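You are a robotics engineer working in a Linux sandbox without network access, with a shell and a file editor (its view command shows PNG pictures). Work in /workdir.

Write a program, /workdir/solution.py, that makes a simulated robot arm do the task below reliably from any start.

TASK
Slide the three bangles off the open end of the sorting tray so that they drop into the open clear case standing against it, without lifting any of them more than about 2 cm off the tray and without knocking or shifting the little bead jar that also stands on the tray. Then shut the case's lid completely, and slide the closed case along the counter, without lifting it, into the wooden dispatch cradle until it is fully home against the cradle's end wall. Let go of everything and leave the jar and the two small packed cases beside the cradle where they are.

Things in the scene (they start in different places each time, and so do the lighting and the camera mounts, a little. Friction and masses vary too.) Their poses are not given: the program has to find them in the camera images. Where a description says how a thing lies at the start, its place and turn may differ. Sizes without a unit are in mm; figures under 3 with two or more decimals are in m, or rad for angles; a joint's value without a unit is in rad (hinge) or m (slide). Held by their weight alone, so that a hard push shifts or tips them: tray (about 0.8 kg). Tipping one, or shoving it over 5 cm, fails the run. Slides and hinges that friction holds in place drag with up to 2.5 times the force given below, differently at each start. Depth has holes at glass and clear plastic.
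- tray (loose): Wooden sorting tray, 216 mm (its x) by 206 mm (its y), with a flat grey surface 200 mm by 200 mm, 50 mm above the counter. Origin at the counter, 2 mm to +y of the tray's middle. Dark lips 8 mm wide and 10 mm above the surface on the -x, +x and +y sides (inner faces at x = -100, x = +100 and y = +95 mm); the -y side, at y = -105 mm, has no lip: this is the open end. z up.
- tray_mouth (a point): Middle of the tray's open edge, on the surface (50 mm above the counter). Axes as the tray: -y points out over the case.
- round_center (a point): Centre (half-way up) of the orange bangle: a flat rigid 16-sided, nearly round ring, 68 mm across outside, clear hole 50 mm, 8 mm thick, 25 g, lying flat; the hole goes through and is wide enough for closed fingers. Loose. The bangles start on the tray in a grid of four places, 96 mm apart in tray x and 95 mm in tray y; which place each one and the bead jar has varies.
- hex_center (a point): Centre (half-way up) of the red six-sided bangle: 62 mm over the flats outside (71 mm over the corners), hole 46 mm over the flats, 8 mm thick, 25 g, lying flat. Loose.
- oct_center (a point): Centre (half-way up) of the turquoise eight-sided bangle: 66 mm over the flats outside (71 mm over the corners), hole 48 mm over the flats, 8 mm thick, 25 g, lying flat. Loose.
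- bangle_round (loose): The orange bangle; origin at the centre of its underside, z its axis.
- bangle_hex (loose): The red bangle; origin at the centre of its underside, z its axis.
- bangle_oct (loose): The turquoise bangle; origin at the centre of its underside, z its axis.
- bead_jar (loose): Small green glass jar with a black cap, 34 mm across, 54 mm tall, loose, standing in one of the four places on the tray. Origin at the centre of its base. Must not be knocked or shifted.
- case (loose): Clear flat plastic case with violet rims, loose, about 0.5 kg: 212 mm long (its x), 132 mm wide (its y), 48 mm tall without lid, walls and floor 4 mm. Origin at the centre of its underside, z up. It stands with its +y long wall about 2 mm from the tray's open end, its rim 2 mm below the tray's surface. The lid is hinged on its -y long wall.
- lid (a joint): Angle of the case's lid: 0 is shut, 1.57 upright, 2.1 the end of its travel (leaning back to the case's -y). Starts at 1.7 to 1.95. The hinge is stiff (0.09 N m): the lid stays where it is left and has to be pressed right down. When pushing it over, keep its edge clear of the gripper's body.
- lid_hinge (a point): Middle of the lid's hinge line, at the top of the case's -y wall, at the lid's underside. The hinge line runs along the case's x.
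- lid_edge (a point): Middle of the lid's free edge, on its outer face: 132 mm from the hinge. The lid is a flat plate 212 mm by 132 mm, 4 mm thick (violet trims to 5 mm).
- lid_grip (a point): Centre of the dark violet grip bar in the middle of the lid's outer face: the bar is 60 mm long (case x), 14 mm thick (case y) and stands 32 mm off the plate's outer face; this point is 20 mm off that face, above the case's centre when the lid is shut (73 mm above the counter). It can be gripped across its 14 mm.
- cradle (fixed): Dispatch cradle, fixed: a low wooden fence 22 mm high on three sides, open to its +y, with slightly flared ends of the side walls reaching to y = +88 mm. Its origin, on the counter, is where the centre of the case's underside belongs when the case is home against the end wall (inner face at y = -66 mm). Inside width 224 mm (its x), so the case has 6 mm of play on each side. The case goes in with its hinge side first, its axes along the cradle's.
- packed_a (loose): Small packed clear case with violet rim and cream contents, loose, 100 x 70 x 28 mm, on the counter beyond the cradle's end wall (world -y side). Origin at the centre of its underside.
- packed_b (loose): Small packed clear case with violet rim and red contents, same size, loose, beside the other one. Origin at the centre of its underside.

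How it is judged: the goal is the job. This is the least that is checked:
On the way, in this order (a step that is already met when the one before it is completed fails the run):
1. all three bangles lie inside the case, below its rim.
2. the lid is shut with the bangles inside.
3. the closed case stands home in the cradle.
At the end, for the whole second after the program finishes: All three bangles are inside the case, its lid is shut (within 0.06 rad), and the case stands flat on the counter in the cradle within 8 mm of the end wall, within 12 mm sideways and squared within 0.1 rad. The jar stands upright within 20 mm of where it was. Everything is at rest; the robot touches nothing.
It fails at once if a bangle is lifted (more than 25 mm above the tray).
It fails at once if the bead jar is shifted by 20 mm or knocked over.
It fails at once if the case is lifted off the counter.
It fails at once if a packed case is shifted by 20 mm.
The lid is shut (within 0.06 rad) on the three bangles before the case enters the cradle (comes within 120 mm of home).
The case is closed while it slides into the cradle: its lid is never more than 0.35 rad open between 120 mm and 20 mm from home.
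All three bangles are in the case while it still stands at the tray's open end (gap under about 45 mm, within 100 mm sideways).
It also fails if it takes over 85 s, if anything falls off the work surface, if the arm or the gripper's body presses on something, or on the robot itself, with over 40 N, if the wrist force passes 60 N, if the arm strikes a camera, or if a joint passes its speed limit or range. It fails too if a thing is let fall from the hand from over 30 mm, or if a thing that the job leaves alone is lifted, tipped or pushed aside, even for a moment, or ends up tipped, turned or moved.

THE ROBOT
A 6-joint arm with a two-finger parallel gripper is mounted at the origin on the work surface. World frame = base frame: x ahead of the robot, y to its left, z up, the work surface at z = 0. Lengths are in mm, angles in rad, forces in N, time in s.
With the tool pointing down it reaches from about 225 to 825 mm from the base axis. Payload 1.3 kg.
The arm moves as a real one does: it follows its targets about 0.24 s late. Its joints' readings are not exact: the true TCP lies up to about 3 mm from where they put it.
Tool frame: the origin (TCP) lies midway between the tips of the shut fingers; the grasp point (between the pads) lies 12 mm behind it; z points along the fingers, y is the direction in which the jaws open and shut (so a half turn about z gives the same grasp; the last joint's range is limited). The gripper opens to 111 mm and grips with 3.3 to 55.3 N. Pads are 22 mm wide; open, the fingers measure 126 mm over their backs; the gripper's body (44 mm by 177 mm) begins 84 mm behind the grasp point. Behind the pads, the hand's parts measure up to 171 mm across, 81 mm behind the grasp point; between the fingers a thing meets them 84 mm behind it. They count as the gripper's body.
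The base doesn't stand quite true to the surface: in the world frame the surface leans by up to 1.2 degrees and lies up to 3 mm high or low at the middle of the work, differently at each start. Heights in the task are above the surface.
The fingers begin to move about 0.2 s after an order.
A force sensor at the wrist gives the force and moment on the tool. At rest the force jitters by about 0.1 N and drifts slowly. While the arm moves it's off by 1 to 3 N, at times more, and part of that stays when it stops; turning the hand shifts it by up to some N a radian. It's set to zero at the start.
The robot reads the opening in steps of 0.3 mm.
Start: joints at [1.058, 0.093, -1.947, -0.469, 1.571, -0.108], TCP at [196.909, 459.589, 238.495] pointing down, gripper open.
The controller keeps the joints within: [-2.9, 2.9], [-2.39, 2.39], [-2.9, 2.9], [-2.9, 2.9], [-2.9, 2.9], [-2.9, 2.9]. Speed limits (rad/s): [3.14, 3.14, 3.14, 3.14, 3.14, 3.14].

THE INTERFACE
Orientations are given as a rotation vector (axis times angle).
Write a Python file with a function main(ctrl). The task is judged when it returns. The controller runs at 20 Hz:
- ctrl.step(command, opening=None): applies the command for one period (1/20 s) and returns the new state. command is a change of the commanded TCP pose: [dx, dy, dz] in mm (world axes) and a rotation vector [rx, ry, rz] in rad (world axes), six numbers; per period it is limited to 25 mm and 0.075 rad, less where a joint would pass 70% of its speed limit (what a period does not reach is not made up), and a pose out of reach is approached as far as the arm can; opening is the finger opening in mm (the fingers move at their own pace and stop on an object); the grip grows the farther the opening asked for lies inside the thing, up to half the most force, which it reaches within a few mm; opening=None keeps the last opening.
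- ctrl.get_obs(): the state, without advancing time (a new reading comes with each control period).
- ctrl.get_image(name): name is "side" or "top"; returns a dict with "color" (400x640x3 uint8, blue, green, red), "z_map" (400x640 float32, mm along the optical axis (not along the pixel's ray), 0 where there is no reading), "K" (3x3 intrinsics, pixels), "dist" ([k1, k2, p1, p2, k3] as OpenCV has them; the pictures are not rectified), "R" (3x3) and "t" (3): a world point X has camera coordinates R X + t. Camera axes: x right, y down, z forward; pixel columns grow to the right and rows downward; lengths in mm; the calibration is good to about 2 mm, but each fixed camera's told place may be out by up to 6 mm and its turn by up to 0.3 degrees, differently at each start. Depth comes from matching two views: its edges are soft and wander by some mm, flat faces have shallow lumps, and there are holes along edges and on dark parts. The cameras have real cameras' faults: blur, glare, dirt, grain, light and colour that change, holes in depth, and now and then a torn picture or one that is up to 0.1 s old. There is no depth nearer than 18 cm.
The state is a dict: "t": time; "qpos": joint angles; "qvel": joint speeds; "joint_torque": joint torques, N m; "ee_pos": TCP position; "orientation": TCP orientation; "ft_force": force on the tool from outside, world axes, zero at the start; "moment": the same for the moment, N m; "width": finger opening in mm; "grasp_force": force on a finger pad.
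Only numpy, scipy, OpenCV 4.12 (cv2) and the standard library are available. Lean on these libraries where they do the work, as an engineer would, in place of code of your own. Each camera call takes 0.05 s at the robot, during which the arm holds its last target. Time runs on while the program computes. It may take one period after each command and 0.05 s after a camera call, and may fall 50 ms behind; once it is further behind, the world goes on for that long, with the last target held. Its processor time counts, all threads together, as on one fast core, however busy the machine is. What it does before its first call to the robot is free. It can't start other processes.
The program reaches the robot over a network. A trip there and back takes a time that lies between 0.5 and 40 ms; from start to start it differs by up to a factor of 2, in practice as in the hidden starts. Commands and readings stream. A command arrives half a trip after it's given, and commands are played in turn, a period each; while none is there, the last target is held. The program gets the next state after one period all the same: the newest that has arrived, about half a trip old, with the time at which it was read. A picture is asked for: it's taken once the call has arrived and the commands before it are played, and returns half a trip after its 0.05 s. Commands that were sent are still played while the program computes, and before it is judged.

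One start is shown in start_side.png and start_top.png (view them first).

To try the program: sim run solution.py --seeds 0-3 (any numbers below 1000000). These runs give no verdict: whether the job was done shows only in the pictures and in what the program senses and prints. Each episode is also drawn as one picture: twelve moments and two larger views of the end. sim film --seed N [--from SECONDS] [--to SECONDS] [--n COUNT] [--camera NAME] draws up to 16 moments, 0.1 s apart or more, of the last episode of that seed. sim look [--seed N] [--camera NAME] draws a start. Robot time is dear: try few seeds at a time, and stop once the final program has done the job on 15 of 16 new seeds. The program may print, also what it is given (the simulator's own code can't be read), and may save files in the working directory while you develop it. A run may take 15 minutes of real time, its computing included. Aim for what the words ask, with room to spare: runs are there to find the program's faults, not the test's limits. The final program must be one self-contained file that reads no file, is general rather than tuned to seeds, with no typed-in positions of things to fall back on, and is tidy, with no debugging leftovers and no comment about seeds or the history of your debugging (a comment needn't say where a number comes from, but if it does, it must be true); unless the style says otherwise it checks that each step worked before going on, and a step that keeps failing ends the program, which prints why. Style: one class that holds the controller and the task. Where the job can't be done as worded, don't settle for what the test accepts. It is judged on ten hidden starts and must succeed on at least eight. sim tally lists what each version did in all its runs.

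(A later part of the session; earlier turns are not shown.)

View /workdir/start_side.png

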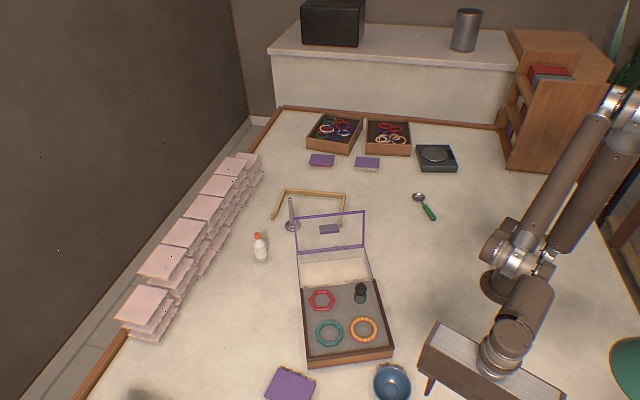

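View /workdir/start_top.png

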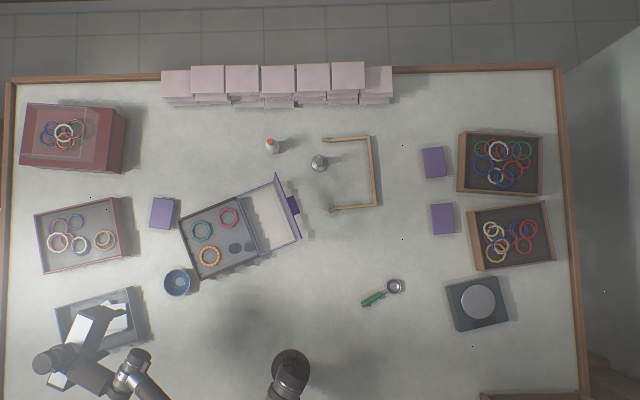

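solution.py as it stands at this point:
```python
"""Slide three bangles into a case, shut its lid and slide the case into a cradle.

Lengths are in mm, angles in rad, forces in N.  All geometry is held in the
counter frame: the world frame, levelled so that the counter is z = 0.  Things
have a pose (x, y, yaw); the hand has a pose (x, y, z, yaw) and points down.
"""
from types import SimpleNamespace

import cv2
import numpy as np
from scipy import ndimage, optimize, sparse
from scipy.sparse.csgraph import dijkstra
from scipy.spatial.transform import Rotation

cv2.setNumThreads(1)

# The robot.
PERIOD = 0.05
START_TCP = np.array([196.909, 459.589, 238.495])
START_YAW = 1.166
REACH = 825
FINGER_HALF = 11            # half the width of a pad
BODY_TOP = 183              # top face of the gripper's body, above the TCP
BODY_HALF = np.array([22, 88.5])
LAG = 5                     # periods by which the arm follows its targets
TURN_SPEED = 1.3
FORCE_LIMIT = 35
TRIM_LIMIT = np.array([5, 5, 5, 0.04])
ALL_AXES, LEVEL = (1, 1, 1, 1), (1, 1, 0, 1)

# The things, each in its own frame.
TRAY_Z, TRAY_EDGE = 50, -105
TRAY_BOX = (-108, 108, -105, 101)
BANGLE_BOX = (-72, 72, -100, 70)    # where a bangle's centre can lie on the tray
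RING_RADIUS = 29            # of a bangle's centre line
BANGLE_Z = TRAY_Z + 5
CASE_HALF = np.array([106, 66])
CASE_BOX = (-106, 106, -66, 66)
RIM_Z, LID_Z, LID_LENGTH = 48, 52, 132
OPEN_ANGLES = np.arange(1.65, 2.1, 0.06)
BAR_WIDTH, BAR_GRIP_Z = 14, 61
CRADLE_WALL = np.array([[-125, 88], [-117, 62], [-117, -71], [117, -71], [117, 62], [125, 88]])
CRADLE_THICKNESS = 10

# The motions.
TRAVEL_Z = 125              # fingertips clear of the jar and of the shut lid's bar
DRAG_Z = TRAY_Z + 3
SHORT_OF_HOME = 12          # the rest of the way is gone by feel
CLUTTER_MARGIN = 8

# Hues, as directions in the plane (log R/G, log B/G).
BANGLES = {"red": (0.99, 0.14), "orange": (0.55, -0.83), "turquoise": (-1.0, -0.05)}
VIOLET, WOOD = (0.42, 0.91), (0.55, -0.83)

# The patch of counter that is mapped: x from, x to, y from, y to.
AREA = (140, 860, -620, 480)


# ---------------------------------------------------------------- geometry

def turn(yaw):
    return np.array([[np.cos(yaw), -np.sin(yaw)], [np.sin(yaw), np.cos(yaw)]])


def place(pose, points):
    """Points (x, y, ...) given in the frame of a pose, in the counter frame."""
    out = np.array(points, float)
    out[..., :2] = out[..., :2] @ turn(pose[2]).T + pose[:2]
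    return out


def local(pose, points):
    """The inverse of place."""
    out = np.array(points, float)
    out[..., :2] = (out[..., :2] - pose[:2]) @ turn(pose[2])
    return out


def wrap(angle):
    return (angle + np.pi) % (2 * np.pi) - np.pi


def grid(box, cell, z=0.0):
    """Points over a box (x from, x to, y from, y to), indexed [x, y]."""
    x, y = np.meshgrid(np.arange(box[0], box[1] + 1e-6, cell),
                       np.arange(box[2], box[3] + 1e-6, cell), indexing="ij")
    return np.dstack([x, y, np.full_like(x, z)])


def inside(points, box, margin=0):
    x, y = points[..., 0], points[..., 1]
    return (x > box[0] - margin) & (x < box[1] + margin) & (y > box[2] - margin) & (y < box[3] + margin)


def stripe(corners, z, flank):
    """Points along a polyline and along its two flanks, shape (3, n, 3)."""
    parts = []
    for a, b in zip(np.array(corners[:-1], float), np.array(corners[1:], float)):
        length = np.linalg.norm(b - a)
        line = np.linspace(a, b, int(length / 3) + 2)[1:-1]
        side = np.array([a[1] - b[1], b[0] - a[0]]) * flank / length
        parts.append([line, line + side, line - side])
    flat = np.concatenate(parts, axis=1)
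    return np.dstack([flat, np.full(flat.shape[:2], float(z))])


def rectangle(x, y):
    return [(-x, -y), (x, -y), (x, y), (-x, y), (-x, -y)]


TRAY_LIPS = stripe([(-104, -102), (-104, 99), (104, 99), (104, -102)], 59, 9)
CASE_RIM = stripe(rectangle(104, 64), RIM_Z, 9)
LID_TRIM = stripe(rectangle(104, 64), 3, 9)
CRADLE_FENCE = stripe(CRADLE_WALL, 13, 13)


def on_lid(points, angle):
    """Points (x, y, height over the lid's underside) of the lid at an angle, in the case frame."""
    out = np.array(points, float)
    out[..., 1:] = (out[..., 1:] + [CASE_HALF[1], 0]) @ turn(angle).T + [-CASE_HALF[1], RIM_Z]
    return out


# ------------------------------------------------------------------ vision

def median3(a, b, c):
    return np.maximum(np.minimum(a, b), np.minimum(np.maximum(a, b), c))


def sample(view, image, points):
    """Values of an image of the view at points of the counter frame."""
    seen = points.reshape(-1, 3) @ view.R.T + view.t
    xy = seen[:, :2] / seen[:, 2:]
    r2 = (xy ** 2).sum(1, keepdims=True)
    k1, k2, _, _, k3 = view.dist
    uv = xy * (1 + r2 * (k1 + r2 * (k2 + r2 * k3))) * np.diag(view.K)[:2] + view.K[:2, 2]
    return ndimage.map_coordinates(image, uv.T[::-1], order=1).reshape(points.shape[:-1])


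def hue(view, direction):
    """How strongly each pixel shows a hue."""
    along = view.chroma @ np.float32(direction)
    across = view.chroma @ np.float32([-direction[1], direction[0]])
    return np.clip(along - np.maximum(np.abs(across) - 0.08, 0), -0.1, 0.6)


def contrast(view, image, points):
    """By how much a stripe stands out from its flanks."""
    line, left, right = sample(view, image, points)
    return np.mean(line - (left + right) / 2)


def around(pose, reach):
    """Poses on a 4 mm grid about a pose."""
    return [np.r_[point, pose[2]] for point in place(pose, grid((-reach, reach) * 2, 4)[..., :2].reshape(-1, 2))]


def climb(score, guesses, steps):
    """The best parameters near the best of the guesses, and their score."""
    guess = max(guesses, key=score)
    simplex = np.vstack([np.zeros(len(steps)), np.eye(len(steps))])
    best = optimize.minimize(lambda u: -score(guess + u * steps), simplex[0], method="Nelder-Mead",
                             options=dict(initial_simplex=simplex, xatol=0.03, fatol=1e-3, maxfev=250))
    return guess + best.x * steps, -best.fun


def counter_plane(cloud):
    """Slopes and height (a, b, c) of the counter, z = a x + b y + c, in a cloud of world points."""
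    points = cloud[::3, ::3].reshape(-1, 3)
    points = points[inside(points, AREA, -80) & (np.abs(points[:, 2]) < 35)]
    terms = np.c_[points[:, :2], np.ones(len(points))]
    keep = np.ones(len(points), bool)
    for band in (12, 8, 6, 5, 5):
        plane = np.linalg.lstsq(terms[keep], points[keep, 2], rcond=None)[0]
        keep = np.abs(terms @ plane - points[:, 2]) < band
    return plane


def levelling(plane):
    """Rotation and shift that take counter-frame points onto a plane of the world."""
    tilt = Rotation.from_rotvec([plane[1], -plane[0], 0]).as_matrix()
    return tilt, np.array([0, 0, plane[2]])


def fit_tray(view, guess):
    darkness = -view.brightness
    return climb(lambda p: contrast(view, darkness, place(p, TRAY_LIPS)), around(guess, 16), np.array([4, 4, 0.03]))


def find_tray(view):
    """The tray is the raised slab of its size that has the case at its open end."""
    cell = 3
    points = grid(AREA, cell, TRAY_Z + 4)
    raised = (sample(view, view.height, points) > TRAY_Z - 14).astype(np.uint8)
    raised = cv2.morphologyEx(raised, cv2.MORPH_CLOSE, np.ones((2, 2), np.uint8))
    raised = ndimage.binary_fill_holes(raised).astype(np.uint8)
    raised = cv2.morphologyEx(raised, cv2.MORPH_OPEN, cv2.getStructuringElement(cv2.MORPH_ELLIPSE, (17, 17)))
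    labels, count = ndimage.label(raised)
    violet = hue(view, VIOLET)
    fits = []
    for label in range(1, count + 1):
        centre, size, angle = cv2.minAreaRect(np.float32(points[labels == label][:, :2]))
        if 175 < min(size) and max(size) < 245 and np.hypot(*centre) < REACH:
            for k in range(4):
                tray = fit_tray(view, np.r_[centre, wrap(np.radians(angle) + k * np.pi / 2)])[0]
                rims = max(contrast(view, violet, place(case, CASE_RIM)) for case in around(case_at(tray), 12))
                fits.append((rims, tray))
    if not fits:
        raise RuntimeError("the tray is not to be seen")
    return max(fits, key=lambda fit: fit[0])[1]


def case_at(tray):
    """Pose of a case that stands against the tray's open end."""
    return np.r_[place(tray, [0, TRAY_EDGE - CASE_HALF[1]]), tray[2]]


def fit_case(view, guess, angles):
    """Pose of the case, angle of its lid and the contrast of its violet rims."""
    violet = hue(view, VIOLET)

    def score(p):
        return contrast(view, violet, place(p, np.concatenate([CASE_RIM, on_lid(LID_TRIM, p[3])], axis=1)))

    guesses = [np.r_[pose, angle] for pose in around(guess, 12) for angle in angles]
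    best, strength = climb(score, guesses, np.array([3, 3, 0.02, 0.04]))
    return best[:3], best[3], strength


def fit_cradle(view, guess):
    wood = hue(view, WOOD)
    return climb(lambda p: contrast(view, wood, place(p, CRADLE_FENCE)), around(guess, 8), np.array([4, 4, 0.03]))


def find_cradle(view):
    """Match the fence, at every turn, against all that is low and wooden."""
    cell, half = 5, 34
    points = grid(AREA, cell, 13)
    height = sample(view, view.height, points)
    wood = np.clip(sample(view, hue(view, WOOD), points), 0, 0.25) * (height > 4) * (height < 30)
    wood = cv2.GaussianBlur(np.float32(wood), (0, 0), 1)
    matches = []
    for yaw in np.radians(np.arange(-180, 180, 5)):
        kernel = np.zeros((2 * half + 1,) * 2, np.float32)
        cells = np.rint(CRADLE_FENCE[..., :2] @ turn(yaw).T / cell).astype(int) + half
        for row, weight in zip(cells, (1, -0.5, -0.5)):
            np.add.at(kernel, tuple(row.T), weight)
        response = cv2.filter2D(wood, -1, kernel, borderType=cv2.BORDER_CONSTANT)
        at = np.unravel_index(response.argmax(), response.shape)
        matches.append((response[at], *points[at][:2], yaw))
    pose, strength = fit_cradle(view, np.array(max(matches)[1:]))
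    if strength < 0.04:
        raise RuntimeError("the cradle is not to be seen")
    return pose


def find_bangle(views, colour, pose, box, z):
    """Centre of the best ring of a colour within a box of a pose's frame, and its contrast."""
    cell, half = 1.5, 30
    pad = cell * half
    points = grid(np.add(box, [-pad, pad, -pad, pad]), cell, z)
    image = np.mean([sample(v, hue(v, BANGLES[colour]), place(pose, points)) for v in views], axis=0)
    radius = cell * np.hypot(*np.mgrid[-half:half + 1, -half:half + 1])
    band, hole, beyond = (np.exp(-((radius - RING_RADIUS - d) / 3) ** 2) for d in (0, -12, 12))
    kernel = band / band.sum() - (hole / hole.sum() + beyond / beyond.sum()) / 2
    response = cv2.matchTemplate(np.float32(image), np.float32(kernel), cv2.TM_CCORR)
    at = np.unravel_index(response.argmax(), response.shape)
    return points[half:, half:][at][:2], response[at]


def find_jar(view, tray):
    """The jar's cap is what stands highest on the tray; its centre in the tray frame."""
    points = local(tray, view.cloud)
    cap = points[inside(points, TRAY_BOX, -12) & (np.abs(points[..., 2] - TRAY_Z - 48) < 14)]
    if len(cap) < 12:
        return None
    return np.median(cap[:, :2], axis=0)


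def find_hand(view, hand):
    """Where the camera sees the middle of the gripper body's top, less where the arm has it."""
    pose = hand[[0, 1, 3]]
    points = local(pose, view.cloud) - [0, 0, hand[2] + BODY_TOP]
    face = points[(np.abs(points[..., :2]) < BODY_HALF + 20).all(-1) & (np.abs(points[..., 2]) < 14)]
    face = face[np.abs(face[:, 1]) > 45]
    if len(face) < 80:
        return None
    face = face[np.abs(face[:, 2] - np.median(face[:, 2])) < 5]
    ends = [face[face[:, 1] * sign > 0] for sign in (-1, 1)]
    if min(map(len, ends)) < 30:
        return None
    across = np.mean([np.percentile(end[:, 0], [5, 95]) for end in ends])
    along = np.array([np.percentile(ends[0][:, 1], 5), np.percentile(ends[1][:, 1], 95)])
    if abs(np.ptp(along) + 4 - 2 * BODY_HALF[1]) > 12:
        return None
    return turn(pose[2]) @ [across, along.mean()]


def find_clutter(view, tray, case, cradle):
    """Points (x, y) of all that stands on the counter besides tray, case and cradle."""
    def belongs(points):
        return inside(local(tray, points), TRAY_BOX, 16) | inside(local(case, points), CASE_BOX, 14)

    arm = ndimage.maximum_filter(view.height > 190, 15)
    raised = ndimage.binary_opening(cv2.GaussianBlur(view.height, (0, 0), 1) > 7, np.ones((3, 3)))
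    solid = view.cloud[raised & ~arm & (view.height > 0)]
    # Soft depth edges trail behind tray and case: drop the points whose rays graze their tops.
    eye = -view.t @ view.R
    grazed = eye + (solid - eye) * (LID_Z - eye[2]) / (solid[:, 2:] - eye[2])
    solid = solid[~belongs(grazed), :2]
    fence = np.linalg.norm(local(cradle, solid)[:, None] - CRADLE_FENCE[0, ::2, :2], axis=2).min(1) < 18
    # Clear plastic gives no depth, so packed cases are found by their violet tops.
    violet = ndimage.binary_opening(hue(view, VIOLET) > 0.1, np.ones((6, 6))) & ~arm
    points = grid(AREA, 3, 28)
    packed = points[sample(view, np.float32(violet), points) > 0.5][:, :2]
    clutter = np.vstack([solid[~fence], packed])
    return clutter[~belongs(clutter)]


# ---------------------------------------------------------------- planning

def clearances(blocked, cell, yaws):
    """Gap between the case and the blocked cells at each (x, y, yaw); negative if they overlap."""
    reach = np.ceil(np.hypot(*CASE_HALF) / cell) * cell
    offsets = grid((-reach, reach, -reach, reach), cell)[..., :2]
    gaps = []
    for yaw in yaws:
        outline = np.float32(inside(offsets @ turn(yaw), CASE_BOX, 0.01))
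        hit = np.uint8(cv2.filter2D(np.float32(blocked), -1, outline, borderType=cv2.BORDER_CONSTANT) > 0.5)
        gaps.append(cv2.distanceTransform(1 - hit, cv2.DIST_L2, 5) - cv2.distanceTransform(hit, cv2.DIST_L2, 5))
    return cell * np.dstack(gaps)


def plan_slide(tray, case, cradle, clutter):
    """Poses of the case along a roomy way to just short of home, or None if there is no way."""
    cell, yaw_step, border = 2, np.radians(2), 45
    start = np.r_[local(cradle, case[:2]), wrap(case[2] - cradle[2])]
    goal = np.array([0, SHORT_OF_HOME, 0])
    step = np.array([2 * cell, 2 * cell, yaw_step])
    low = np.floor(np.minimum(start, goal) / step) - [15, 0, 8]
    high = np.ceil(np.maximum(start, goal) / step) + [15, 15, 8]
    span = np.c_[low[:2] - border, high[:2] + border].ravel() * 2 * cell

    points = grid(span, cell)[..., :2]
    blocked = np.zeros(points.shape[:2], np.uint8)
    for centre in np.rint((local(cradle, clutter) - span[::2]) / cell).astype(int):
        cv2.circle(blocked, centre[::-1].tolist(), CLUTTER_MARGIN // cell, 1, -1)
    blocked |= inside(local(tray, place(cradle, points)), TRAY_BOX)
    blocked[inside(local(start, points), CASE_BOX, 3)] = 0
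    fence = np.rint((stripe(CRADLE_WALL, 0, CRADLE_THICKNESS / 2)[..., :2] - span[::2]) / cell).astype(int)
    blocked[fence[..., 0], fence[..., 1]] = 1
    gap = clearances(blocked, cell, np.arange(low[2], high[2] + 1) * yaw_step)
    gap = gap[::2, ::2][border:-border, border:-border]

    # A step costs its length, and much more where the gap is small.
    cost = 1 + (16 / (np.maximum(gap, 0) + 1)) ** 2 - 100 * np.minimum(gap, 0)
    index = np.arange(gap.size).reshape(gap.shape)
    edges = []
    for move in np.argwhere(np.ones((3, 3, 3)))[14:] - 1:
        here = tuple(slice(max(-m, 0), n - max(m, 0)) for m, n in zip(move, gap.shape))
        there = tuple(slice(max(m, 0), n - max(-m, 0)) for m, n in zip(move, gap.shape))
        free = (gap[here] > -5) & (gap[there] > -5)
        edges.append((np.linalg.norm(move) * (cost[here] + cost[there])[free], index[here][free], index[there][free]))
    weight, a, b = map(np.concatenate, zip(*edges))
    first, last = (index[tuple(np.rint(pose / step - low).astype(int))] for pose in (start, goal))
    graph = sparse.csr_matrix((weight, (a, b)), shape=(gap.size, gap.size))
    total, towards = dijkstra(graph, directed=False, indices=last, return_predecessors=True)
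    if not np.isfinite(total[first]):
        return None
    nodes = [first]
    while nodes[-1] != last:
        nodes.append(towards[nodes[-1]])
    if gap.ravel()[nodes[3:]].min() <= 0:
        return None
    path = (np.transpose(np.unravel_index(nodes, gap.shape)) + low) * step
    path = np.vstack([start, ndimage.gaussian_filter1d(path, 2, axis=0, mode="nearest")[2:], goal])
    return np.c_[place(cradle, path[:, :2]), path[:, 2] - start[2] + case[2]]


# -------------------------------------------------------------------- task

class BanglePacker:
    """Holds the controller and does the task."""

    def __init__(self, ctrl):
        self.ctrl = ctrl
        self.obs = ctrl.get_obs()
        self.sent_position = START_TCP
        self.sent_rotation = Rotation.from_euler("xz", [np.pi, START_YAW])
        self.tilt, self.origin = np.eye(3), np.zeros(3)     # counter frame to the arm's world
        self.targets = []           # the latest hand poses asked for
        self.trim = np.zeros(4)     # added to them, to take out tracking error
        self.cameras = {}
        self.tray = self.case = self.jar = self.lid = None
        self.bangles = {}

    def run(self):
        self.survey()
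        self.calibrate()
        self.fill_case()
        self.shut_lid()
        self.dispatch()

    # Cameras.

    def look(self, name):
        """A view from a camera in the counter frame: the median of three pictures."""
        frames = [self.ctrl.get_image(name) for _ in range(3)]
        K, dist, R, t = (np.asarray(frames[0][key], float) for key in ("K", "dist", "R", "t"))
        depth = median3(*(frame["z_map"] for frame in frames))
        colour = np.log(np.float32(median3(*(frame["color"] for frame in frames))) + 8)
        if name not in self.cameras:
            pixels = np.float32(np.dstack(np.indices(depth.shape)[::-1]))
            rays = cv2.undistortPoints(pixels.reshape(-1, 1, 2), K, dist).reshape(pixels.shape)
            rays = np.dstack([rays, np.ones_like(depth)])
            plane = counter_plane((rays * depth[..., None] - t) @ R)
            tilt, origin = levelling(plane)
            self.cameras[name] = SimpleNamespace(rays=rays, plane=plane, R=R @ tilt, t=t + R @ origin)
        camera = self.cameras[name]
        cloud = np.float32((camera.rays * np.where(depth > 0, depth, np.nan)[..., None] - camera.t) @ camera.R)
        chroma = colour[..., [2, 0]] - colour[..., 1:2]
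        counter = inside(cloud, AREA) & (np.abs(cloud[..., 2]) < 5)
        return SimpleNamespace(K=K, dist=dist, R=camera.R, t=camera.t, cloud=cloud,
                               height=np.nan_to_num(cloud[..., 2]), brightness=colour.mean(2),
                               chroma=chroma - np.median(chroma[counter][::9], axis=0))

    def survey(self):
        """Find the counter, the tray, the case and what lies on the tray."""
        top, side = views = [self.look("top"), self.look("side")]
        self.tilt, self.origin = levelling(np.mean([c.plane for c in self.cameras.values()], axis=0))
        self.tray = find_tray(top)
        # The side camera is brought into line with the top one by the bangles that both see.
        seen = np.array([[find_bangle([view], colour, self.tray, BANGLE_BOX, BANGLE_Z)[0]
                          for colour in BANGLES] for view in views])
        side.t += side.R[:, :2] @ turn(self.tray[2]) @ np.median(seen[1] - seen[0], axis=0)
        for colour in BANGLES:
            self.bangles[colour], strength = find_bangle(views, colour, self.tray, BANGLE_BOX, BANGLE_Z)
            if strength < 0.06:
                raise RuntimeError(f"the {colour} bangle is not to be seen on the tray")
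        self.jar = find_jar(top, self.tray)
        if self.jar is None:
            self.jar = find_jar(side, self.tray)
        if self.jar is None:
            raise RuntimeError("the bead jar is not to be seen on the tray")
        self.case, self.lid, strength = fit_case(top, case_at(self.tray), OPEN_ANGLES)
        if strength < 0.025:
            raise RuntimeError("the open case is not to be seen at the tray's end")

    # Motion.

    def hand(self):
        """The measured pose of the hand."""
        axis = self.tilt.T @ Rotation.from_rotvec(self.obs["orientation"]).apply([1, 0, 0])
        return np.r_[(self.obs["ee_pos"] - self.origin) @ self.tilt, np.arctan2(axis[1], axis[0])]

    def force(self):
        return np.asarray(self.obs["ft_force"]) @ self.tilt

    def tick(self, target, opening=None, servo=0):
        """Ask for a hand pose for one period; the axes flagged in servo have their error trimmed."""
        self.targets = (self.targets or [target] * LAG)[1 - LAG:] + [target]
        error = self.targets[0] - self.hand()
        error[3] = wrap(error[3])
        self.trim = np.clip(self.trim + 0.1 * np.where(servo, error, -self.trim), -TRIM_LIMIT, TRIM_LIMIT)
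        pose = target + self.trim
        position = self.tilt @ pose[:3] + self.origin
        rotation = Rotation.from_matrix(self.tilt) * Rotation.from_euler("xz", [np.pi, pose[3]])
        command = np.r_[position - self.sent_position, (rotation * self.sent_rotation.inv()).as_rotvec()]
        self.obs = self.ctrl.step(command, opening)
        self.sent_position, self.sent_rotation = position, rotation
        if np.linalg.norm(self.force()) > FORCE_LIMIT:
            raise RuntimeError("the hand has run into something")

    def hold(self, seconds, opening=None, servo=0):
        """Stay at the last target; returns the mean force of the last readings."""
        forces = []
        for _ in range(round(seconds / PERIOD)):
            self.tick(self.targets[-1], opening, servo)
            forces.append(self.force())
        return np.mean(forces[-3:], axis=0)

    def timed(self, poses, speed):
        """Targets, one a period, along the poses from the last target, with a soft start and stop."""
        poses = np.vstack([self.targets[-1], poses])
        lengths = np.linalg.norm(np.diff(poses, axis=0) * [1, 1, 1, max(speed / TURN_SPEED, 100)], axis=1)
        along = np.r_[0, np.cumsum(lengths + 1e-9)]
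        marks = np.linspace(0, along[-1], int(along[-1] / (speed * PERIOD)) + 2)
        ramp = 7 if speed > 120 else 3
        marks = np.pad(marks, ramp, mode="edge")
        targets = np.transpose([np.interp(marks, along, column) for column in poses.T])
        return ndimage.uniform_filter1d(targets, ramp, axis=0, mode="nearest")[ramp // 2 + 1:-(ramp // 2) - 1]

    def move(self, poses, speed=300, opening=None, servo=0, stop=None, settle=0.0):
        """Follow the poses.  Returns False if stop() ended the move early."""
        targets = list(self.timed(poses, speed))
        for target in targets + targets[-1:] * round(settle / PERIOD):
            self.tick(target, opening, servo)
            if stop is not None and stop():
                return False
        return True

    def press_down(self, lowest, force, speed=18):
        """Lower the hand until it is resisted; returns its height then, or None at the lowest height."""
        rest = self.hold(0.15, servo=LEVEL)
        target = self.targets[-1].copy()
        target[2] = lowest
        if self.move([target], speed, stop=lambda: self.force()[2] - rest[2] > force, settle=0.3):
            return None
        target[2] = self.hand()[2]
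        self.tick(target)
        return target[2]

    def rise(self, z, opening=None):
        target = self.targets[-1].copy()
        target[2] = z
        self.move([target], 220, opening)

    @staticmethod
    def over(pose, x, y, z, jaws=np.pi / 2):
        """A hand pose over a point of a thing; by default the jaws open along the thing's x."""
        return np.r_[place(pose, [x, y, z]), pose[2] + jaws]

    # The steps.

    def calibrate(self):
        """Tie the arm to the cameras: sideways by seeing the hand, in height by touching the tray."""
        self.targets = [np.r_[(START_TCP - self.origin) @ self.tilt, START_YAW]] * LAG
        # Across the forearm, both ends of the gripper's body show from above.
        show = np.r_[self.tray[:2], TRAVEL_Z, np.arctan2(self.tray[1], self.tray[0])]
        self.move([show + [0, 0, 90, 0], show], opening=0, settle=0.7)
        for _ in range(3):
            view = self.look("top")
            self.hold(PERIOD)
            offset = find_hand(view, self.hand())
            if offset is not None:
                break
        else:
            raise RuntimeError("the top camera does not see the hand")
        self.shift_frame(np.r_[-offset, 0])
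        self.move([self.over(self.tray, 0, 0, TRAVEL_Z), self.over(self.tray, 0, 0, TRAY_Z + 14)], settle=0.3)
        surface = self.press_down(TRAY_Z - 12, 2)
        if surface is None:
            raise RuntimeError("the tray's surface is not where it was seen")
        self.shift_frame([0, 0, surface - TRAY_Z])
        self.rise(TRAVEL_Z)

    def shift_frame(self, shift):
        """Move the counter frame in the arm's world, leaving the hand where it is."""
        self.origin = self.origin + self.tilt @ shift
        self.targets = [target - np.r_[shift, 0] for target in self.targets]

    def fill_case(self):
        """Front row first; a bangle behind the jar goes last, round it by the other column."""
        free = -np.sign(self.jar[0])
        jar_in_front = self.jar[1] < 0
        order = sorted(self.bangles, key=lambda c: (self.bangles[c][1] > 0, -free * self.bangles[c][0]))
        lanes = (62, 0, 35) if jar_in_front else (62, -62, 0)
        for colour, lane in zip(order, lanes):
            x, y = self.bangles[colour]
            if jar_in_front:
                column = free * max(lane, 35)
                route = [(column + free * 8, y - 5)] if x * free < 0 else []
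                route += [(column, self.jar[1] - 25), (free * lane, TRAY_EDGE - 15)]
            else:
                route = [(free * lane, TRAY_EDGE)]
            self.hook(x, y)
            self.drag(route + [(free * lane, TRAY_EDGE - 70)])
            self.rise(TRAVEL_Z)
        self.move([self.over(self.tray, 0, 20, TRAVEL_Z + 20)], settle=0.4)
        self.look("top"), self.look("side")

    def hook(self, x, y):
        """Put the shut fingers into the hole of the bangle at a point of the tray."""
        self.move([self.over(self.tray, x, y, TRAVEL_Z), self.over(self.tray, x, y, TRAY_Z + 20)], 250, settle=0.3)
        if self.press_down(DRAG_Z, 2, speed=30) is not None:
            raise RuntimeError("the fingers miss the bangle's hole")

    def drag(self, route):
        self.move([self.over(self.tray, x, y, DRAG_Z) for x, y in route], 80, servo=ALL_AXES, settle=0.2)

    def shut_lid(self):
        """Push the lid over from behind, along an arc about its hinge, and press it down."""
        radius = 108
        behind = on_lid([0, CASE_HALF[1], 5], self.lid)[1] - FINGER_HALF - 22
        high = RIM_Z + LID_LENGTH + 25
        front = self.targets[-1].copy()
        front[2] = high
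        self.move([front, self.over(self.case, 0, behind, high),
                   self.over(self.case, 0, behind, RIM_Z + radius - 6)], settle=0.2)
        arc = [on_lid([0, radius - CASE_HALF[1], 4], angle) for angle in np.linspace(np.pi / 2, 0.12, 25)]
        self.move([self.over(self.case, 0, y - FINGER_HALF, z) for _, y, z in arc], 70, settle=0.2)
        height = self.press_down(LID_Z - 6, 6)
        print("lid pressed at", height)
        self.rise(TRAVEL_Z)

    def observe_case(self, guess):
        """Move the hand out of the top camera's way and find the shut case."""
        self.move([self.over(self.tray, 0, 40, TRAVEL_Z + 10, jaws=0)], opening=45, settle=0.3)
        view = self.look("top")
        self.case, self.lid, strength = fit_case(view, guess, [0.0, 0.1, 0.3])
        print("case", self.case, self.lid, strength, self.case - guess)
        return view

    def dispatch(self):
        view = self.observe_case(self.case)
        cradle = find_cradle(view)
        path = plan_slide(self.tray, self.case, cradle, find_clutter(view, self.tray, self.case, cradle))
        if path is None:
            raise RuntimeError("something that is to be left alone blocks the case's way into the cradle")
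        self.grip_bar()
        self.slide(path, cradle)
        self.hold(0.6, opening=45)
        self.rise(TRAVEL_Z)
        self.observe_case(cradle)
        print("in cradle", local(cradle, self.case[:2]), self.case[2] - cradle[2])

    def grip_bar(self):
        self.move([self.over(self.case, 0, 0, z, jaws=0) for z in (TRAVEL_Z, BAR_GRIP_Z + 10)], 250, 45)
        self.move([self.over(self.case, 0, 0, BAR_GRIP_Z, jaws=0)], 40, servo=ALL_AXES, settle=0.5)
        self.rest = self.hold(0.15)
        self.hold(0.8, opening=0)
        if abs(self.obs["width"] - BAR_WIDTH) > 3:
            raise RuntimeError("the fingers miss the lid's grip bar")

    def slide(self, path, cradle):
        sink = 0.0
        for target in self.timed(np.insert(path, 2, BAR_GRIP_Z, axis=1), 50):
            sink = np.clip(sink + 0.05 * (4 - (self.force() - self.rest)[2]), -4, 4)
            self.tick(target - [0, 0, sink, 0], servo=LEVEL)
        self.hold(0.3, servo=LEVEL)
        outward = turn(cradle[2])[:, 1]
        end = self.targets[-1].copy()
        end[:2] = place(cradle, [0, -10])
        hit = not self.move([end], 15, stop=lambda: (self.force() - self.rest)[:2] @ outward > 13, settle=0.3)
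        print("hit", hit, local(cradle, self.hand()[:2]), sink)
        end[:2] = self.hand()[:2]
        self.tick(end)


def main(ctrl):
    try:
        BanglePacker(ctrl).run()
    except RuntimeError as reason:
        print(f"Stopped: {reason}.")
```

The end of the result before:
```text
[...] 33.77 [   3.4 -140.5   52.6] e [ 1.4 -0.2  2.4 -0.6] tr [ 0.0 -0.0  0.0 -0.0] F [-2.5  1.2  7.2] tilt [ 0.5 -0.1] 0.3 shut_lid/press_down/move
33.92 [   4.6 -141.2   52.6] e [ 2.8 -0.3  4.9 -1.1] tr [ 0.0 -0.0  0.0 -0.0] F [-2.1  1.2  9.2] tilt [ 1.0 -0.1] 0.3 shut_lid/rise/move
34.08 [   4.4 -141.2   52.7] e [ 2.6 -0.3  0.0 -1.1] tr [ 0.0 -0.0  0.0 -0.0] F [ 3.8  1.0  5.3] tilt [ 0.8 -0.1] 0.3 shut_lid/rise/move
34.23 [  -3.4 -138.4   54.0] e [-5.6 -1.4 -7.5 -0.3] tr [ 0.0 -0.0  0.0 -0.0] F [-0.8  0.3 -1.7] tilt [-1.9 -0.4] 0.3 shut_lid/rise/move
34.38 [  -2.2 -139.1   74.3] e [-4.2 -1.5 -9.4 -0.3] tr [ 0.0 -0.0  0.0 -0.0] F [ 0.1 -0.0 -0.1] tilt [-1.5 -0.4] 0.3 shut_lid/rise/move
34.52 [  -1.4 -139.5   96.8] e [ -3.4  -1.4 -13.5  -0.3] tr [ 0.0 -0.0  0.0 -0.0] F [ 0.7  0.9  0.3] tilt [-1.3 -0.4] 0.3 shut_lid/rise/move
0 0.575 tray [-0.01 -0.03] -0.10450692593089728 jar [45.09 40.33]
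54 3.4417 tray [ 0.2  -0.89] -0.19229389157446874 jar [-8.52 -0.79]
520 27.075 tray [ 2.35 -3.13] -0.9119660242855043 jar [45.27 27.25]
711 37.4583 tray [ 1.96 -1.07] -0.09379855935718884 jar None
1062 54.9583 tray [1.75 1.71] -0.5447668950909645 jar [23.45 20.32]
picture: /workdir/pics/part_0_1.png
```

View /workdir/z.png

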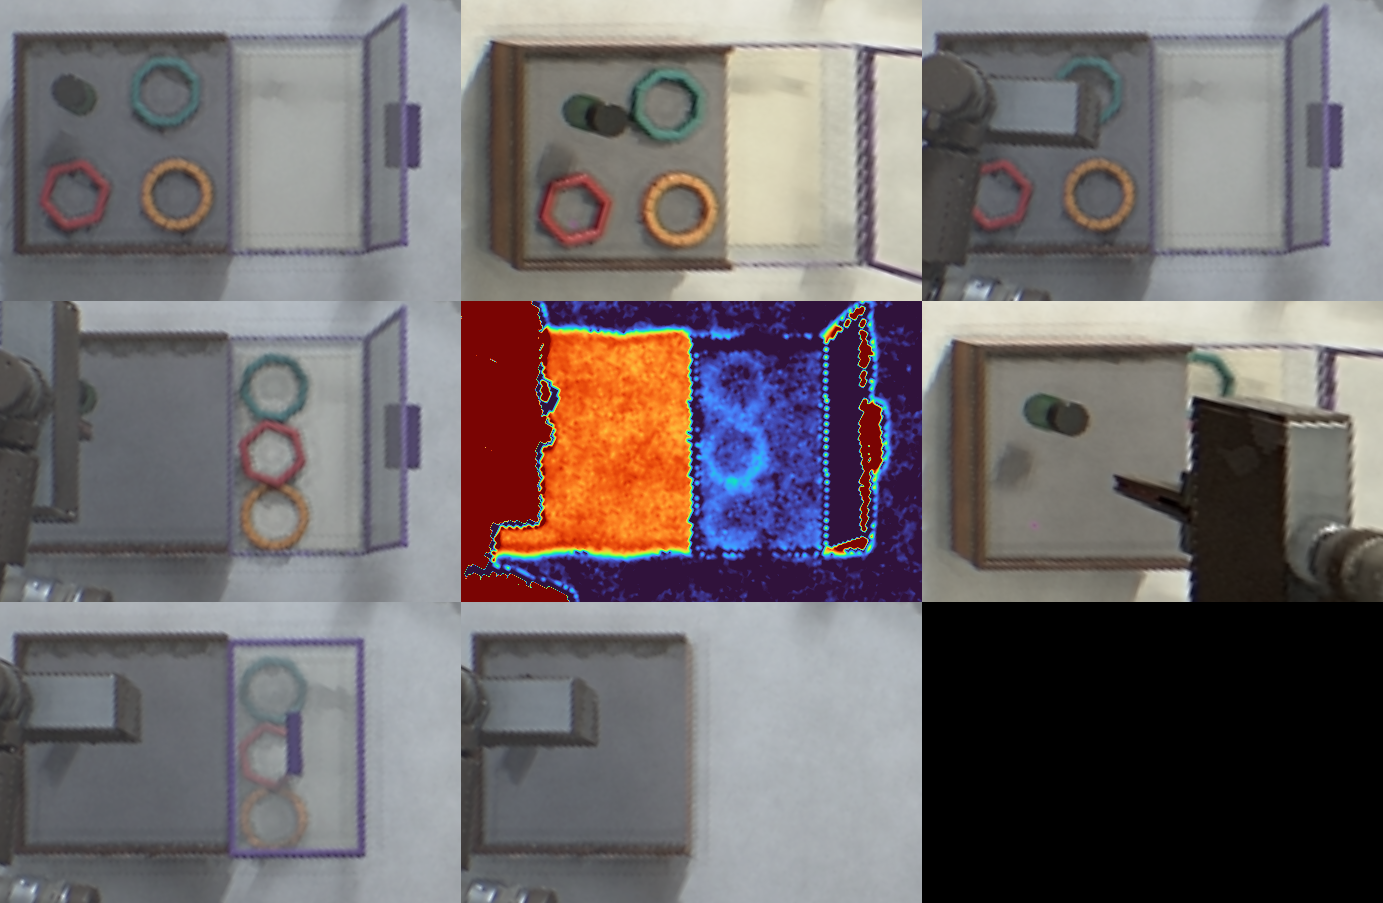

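```bash
cd /workdir; python3 - <<'E'
s=open('solution.py').read()
def between(a,b,new):
    global s
    i=s.index(a);j=s.index(b,i);s=s[:i]+new+s[j:]
def rep(a,b):
    global s
    assert a in s,a
    s=s.replace(a,b)
between('def fit_tray','def case_at','''def best_match(image, cell, wanted, unwanted, yaws):
    """Pose in a map of AREA at which it is highest at the wanted points and lowest at the unwanted."""
    image = cv2.GaussianBlur(np.float32(image), (0, 0), 1)
    points = grid(AREA, cell)[..., :2]
    reachable = np.linalg.norm(points, axis=2) < REACH
    half = 190 // cell
    matches = []
    for yaw in yaws:
        kernel = np.zeros((2 * half + 1,) * 2, np.float32)
        for part, sign in ((wanted, 1), (unwanted, -1)):
            cells = np.rint(part[..., :2].reshape(-1, 2) @ turn(yaw).T / cell).astype(int) + half
            np.add.at(kernel, tuple(cells.T), sign / len(cells))
        response = cv2.filter2D(image, -1, kernel, borderType=cv2.BORDER_CONSTANT) * reachable
        at = np.unravel_index(response.argmax(), response.shape)
        matches.append((response[at], *points[at], yaw))
    return np.array(max(matches)[1:])


def find_tray(view):
    """The tray is the raised slab of its size that has dark lips, and the case at its open end."""
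    cell = 5
    slab = np.abs(sample(view, view.height, grid(AREA, cell, TRAY_Z)) - TRAY_Z - 4) < 16
    rough = best_match(slab, cell, grid((-100, 100, -100, 100), cell), stripe(rectangle(122, 122), 0, 6),
                       np.radians(np.arange(0, 90, 3)))
    darkness, violet = -view.brightness, hue(view, VIOLET)
    fits = []
    for quarter in range(4):
        guess = np.r_[rough[:2], wrap(rough[2] + quarter * np.pi / 2)]
        tray, lips = climb(lambda p: contrast(view, darkness, place(p, TRAY_LIPS)),
                           around(guess, 16), np.array([4, 4, 0.03]))
        rims = max(contrast(view, violet, place(case, CASE_RIM)) for case in around(case_at(tray), 12))
        fits.append((rims, lips, tray))
    _, lips, tray = max(fits, key=lambda fit: fit[0])
    if lips < 0.1:
        raise RuntimeError("the tray is not to be seen")
    return tray


''')
rep("TRAY_EDGE - CASE_HALF[1]]), tray[2]]","TRAY_EDGE - CASE_GAP - CASE_HALF[1]]), tray[2]]")
rep("RIM_Z, LID_Z, LID_LENGTH = 48, 52, 132","CASE_GAP = 2                # between the case and the tray\nFLOOR_Z, RIM_Z, LID_Z, LID_LENGTH = 4, 48, 52, 132")
between('def fit_case','def find_bangle','''def fit_case(view, guess, angles):
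    """Pose of the case and angle of its lid, from the violet rims.  A single angle is held fixed."""
    violet = hue(view, VIOLET)

    def score(p):
        return contrast(view, violet, place(p, np.concatenate([CASE_RIM, on_lid(LID_TRIM, p[3])], axis=1)))

    guesses = [np.r_[pose, angle] for pose in around(guess, 12) for angle in angles]
    best, strength = climb(score, guesses, np.array([3, 3, 0.02, 0.04 if len(angles) > 1 else 0]))
    if strength < 0.025:
        raise RuntimeError("the case is not to be seen where it should be")
    return best[:3], best[3]


def find_cradle(view):
    """Match the fence, at every turn, against all that is low and wooden."""
    cell = 5
    points = grid(AREA, cell, 13)
    wood, height = hue(view, WOOD), sample(view, view.height, points)
    low_wood = np.clip(sample(view, wood, points), 0, 0.25) * (height > 4) * (height < 30)
    rough = best_match(low_wood, cell, CRADLE_FENCE[0], CRADLE_FENCE[1:], np.radians(np.arange(-180, 180, 5)))
    cradle, strength = climb(lambda p: contrast(view, wood, place(p, CRADLE_FENCE)),
                             around(rough, 8), np.array([4, 4, 0.03]))
    if strength < 0.04:
        raise RuntimeError("the cradle is not to be seen")
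    return cradle


''')
rep('''def find_jar(''','''def bangle_top(view, case, centre):
    """Height of the highest part of the bangle that lies about a point of the case."""
    points = local(case, view.cloud[inside(view.cloud, AREA)])
    near = inside(points, CASE_BOX, -13) & (np.linalg.norm(points[:, :2] - centre, axis=1) < RING_RADIUS + 8)
    heights = np.sort(points[near & (points[:, 2] < RIM_Z + 25), 2])
    return heights[-8] if len(heights) >= 8 else 0.0


def find_jar(''')
rep("    return turn(pose[2]) @ [across, along.mean()]","    return np.r_[turn(pose[2]) @ [across, along.mean()], np.median(face[:, 2])]")
rep("nodes[3:]].min() <= 0","nodes[3:]].min(initial=1) <= 0")
rep("LAG = 5                     # periods by which the arm follows its targets","LAG = 6                     # periods by which the readings follow the targets")
rep("(self.targets or [target] * LAG)[1 - LAG:] + [target]","self.targets[-LAG:] + [target]")
rep("0.1 * np.where(servo, error, -self.trim)","0.08 * np.where(servo, error, -self.trim)")
rep("ALL_AXES, LEVEL = (1, 1, 1, 1), (1, 1, 0, 1)","HEIGHT, LEVEL = (0, 0, 1, 0), (1, 1, 0, 1)     # axes of a hand pose")
rep("TRIM_LIMIT = np.array([5, 5, 5, 0.04])","TRIM_LIMIT = np.array([4, 4, 3, 0.04])")
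rep("BANGLE_BOX = (-72, 72, -100, 70)    # where a bangle's centre can lie on the tray\n","ON_TRAY = (-72, 72, -105, 70)       # where a bangle's centre can lie on the tray\nIN_CASE = (-75, 75, -36, 54)        # and in the case\n")
rep("SHORT_OF_HOME = 12 ","LANE = 62                   # bangles drop in the middle and this far to each side\nLEANING_Z = 31              # a bangle that reaches higher in the case may rest on the rim\nPRELOAD = 4                 # downward force on the case while it slides\nTRIES = 3\nSHORT_OF_HOME = 10 ")
rep("CLUTTER_MARGIN = 8\n","CLUTTER_MARGIN = 8\nSEEN = 0.04                 # least contrast of a bangle\n")
rep("        self.tray = self.case = self.jar = self.lid = None\n        self.bangles = {}\n","        self.tray = self.case = self.lid = None\n        self.jar = None             # in the tray frame\n        self.bangles = {}           # colour: centre in the tray frame\n")
between("        self.tray = find_tray(top)","    # Motion.",'''        self.tray = find_tray(top)
        self.case, self.lid = fit_case(top, case_at(self.tray), OPEN_ANGLES)
        # The case marks the tray's open end better than the lips do.
        self.tray[:2] = place(self.tray, [0, local(case_at(self.tray), self.case[:2])[1]])
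        # The side camera is brought into line with the top one by the bangles that both see.
        seen = np.array([[find_bangle([view], colour, self.tray, ON_TRAY, BANGLE_Z)[0]
                          for colour in BANGLES] for view in views])
        side.t += side.R[:, :2] @ turn(self.tray[2]) @ np.median(seen[1] - seen[0], axis=0)
        for colour in BANGLES:
            self.bangles[colour], strength = find_bangle(views, colour, self.tray, ON_TRAY, BANGLE_Z)
            if strength < SEEN:
                raise RuntimeError(f"the {colour} bangle is not to be seen on the tray")
        self.jar = find_jar(top, self.tray)
        if self.jar is None:
            self.jar = find_jar(side, self.tray)
        if self.jar is None:
            raise RuntimeError("the bead jar is not to be seen on the tray")

    def step_back_and_look(self, jaws=np.pi / 2):
        """The top view, with the hand over the back of the tray."""
        self.move([self.over(self.tray, 0, 40, TRAVEL_Z + 5, jaws)], settle=0.15)
        return self.look("top")

''')
between("    def press_down","    def rise",'''    def press_down(self, lowest, force, speed):
        """Lower the hand until it is resisted, and ease off.  Returns the height of the touch, if any."""
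        rest = self.hold(0.15)
        target = self.targets[-1].copy()
        target[2] = lowest
        if self.move([target], speed, stop=lambda: self.force()[2] - rest[2] > force, settle=0.25):
            return None
        touch = self.hand()[2]
        target[2] = touch + 2
        self.tick(target)
        self.hold(0.3)
        return touch

''')
between("    def calibrate","    def shift_frame",'''    def calibrate(self):
        """Tie the arm to the cameras: by seeing the hand, and in height by touching the tray."""
        self.targets = [np.r_[(START_TCP - self.origin) @ self.tilt, START_YAW]]
        # Across the forearm, both ends of the gripper's body show from above.
        show = np.r_[self.tray[:2], TRAVEL_Z + 5, np.arctan2(self.tray[1], self.tray[0])]
        for poses in ([show + [0, 0, 90, 0], show], [show + [-40, 30, 0, 0]], [show + [30, 50, 0, 0]]):
            self.move(poses, opening=0, settle=0.7)
            view = self.look("top")
            self.hold(PERIOD)
            offset = find_hand(view, self.hand())
            if offset is not None:
                break
        else:
            raise RuntimeError("the top camera does not see the hand")
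        self.shift_frame(-offset)
        self.move([self.over(self.tray, 0, 0, z) for z in (TRAVEL_Z, TRAY_Z + 7)], 250, settle=0.4)
        surface = self.press_down(TRAY_Z - 10, 1.5, speed=7)
        if surface is None:
            raise RuntimeError("the tray's surface is not where it was seen")
        self.shift_frame([0, 0, surface - TRAY_Z])
        self.rise(TRAVEL_Z)

''')
between("    def fill_case","def main",'''    def fill_case(self):
        """Front row first, so that each bangle has a free way; each drops on a free part of the floor."""
        free = -np.sign(self.jar[0])        # the side of the tray without the jar
        jar_in_front = self.jar[1] < 0
        order = sorted(self.bangles, key=lambda c: (self.bangles[c][1] > 0, -free * self.bangles[c][0]))
        lanes = free * np.array([LANE, 0, 0] if jar_in_front else [LANE, -LANE, 0])
        for colour, lane in zip(order, lanes):
            view = self.drop_bangle(colour, lane)
            # Two bangles share the middle lane if the jar bars its own: the first must make room.
            self.lay_flat(view, colour, -free * LANE if jar_in_front and colour == order[1] else None)

    def drop_bangle(self, colour, lane):
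        """Drag a bangle off the tray by its hole.  Returns the top view that shows it in the case."""
        for _ in range(TRIES):
            x, y = self.bangles[colour]
            self.move([self.over(self.tray, x, y, z) for z in (TRAVEL_Z, TRAY_Z + 20)], 250, settle=0.3)
            if self.press_down(DRAG_Z, 2, speed=30) is None:
                self.move([self.over(self.tray, *point, DRAG_Z) for point in self.route(x, y, lane)],
                          80, servo=HEIGHT, settle=0.1)
            self.rise(TRAVEL_Z)
            view = self.step_back_and_look()
            dropped = find_bangle([view], colour, self.case, IN_CASE, FLOOR_Z + 8)[1]
            if dropped > max(SEEN, find_bangle([view], colour, self.tray, ON_TRAY, BANGLE_Z)[1]):
                return view
            found = [find_bangle([v], colour, self.tray, ON_TRAY, BANGLE_Z) for v in (view, self.look("side"))]
            self.bangles[colour], left_behind = max(found, key=lambda fit: fit[1])
            if left_behind < SEEN:
                raise RuntimeError(f"the {colour} bangle is seen neither in the case nor on the tray")
        raise RuntimeError(f"the {colour} bangle will not come off the tray")

    def route(self, x, y, lane):
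        """Points of the tray frame that lead a bangle at (x, y) wide of the jar and out over the case."""
        points = []
        if self.jar[1] < 0:
            column = -np.sign(self.jar[0]) * max(abs(lane), 40)
            if x * self.jar[0] > 0 and y > self.jar[1]:
                points.append((column, y - 5))
            if y > self.jar[1] - 15:
                points.append((column, self.jar[1] - 20))
        return points + [(lane, TRAY_EDGE - 10), (lane, TRAY_EDGE - 60)]

    def lay_flat(self, view, colour, aside):
        """Draw a bangle in the case away from the wall if it leans, and to x = aside if that is given."""
        for attempt in range(TRIES + 1):
            (x, y), _ = find_bangle([view], colour, self.case, IN_CASE, FLOOR_Z + 8)
            flat = bangle_top(view, self.case, (x, y)) < LEANING_Z
            print(colour, x, y, _, bangle_top(view, self.case, (x, y)))
            if flat and (aside is None or abs(x - aside) < LANE / 2):
                return
            if attempt == TRIES:
                raise RuntimeError(f"the {colour} bangle will not lie flat in its place in the case")
            y = min(y, CASE_HALF[1] - FINGER_HALF - 14)
            entry = FLOOR_Z + 24 if flat else RIM_Z + 14
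            self.move([self.over(self.case, x, y, z) for z in (TRAVEL_Z, entry)], 220, settle=0.3)
            self.press_down(FLOOR_Z + 3, 2.5, speed=35)
            goal = np.clip(x if aside is None else aside, -LANE, LANE)
            self.move([self.over(self.case, goal, -22, self.targets[-1][2])], 70, servo=HEIGHT, settle=0.1)
            self.rise(TRAVEL_Z)
            view = self.step_back_and_look()

    def shut_lid(self):
        """Push the lid over from behind, along an arc about its hinge, and press it down."""
        radius = 108        # between the grip bar and the lid's edge
        above = RIM_Z + LID_LENGTH + 28
        arc = [on_lid([0, radius - CASE_HALF[1], 4], angle) for angle in np.linspace(np.pi / 2, 0.1, 25)]
        for _ in range(TRIES):
            behind = on_lid([0, CASE_HALF[1], 5], max(self.lid, np.pi / 2))[1] - FINGER_HALF - 22
            start = self.targets[-1].copy()
            start[2] = above
            self.move([start] + [self.over(self.case, 0, behind, z) for z in (above, RIM_Z + radius - 6)],
                      260, settle=0.2)
            self.move([self.over(self.case, 0, y - FINGER_HALF, z) for _, y, z in arc], 75, settle=0.2)
            height = self.press_down(LID_Z - 6, 4, speed=12)
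            print("lid pressed at", height)
            self.rise(TRAVEL_Z)
            if height is not None and height < LID_Z + 3.5:
                return
            self.case, self.lid = fit_case(self.step_back_and_look(), self.case, np.arange(0, 2.1, 0.08))
        raise RuntimeError("the lid will not shut")

    def dispatch(self):
        """Slide the shut case by its grip bar until it is seen to be home in the cradle."""
        view = self.step_back_and_look(jaws=0)
        cradle = find_cradle(view)
        self.case, _ = fit_case(view, self.case, [0.0])
        for _ in range(TRIES):
            path = plan_slide(self.tray, self.case, cradle, find_clutter(view, self.tray, self.case, cradle))
            if path is None:
                raise RuntimeError("the case is filled and shut, but it has no way into the cradle "
                                   "without moving a thing that is to be left alone")
            left_at = self.slide(path, cradle)
            view = self.step_back_and_look(jaws=0)
            self.case, _ = fit_case(view, left_at, [0.0])
            x, y = local(cradle, self.case[:2])
            print("in cradle", x, y, self.case[2] - cradle[2])
            if abs(x) < 9 and y < 4 and abs(wrap(self.case[2] - cradle[2])) < 0.07:
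                return
        raise RuntimeError("the case will not go home in the cradle")

    def slide(self, path, cradle):
        """Grip the bar, follow the path, feel for the end wall and let go.  Returns the case's last pose."""
        self.move([self.over(self.case, 0, 0, z, jaws=0) for z in (TRAVEL_Z, BAR_GRIP_Z)], 250, 45, settle=0.8)
        rest = self.hold(0.15)
        self.hold(0.6, opening=0)
        if abs(self.obs["width"] - BAR_WIDTH) < 3:
            poses = np.insert(path, 2, BAR_GRIP_Z, axis=1)
            if self.shove([poses[0]] * 12 + list(self.timed(poses, 50)), rest, lambda load: np.hypot(*load) > 16):
                outward = turn(cradle[2])[:, 1]
                friction = (self.force() - rest)[:2] @ outward
                poses[-1, :2] = place(cradle, [0, -12])
                hit = not self.shove(self.timed(poses[-1:], 15), rest, lambda load: load @ outward > friction + 5, servo=0)
                print("hit", hit, friction, local(cradle, self.hand()[:2]))
            # Take the strain off the arm, so that it does not spring when the fingers open.
            self.tick(self.hand() - self.trim)
            self.hold(0.4)
        left_at = self.hand()[[0, 1, 3]]
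        left_at[2] = self.targets[-1][3] + wrap(left_at[2] - self.targets[-1][3])
        self.hold(0.5, opening=45)
        self.rise(TRAVEL_Z)
        return left_at

    def shove(self, targets, rest, stop, servo=LEVEL):
        """Follow targets, keeping the case pressed on the counter.  False if stop(level load) ended it."""
        for target in targets:
            load = self.force() - rest
            if stop(load[:2]):
                return False
            self.sink = np.clip(self.sink + 0.05 * (PRELOAD - load[2]), -4, 5)
            self.tick(target - [0, 0, self.sink, 0], servo=servo)
        return True


''')
rep("        self.cameras = {}\n","        self.sink = 0.0             # how far the hand bears down on the case\n        self.cameras = {}\n")
rep('''                poses[-1, :2] = place(cradle, [0, -12])
                hit = not self.shove(self.timed(poses[-1:], 15), rest,''','''                beyond = np.r_[place(cradle, [0, -14]), poses[-1, 2:]]
                hit = not self.shove(np.linspace(poses[-1], beyond, 34), rest,''')
rep("            poses = np.insert(path","            self.sink = 0.5\n            poses = np.insert(path")
rep('''        left_at[2] = self.targets[-1][3] + wrap(left_at[2] - self.targets[-1][3])
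''','')
rep("        BanglePacker(ctrl).run()\n","        BanglePacker(ctrl).run()\n        print(\"Done: the case is filled, shut and home in the cradle.\")\n")
open('solution.py','w').write(s)
E
OMP_NUM_THREADS=1 python3 off.py; cat solution.py wrap.txt > dev.py; sim run dev.py --seeds 20,7,4
```

```text
[453.12 108.61   0.13] [   3.65 -173.  ] 1.8245806375949543 [54.63 44.51] {'red': array([-45. , -55.5]), 'orange': array([ 54. , -52.5]), 'turquoise': array([-46.5,  45. ])}
79 0.34558981299999997 0.33404568199999995
[438.11 272.85   0.19] [   5.18 -173.  ] 1.7970380873257976 [ 48.42 -50.11] {'red': array([49.5, 40.5]), 'orange': array([-40.5, -57. ]), 'turquoise': array([-46.5,  43.5])}
False 0.309227173 0.27445402899999993
[438.12 199.58   0.46] [   2.57 -173.  ] 1.8235919937016973 [45.07 36.86] {'red': array([-48. ,  43.5]), 'orange': array([-48., -57.]), 'turquoise': array([ 52.5, -43.5])}
88 0.3101665320000002 0.34358944700000027
[653.08   4.98  -0.2 ] [   6.8 -173. ] 1.8720495948217866 [-43.94 -49.79] {'red': array([ 45. , -55.5]), 'orange': array([48., 42.]), 'turquoise': array([-52.5,  48. ])}
False 0.299330361 0.26890522400000005
[572.79   6.67  -0.58] [  -0.86 -173.  ] 1.8121436257272039 [-49.13 -58.24] {'red': array([51., 36.]), 'orange': array([-51.,  36.]), 'turquoise': array([ 49.5, -54. ])}
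51 0.29582349200000024 0.2865126790000003
[-5.68  0.5   0.15]
seed 20: ran (62.2 s, 0.82 s of it while the program computed)
  peaks (forces smoothed over 0.04 s; joint_speed as a share of its limit): {'wrist_N': 15.09, 'joint_speed': 0.44}
  printed:
    turquoise 66.0 25.5 0.27994242 13.31253719329834
    red -7.5 30.0 0.46489662 15.396743774414062
    red -46.5 -15.0 0.45852143 13.579219818115234
    orange 0.0 28.5 0.37349385 22.608306884765625
    lid pressed at 52.155046726816906
    hit True 2.571694687141745 [-0.50452315  3.34133219]
    in cradle -1.6463238287321262 -1.2450793279740529 0.002941100266703564
    Done: the case is filled, shut and home in the cradle.
    log 572_6 origin [ 1.9  2.1 -8.1] jar [-49.13338386 -58.23909841]
seed 7: ran (64.06 s, 0.81 s of it while the program computed)
  peaks (forces smoothed over 0.04 s; joint_speed as a share of its limit): {'wrist_N': 15.34, 'joint_speed': 0.44}
  printed:
    orange -66.0 27.0 0.31120455 11.748291969299316
    red 1.5 30.0 0.45106238 16.42898178100586
    red 52.5 -15.0 0.45840248 13.528312683105469
    turquoise 1.5 30.0 0.2544713 12.858294486999512
    lid pressed at 52.442537059911764
    hit True 3.1026161441574893 [-0.35849931 -2.38593754]
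    in cradle -0.05273514669238468 -0.4721567996127826 0.008211848048083474
    Done: the case is filled, shut and home in the cradle.
    log 469_244 origin [ 1.9  4.4 -4. ] jar [ 52.9864808  -54.83531031]
seed 4: ran (55.58 s, 0.82 s of it while the program computed)
  peaks (forces smoothed over 0.04 s; joint_speed as a share of its limit): {'wrist_N': 13.25, 'joint_speed': 0.46}
  printed:
    red -60.0 24.0 0.42618182 13.337985038757324
    orange 60.0 25.5 0.336474 12.536685943603516
    turquoise -3.0 42.0 0.11962832 29.16488265991211
    lid pressed at 52.48767336224931
    hit True 2.9421286814290597 [ 0.00151182 -0.30470823]
    in cradle -1.972937472636251 -0.2669277454337001 -0.0030986410490827865
    Done: the case is filled, shut and home in the cradle.
    log 453_108 origin [2.6 1.1 8.5] jar [54.63418267 44.50990367]
seed 4 drawn, picture: /workdir/pics/film_10_4.png
seed 7 drawn, picture: /workdir/pics/film_10_7.png
seed 20 drawn, picture: /workdir/pics/film_10_20.png
3 run
```

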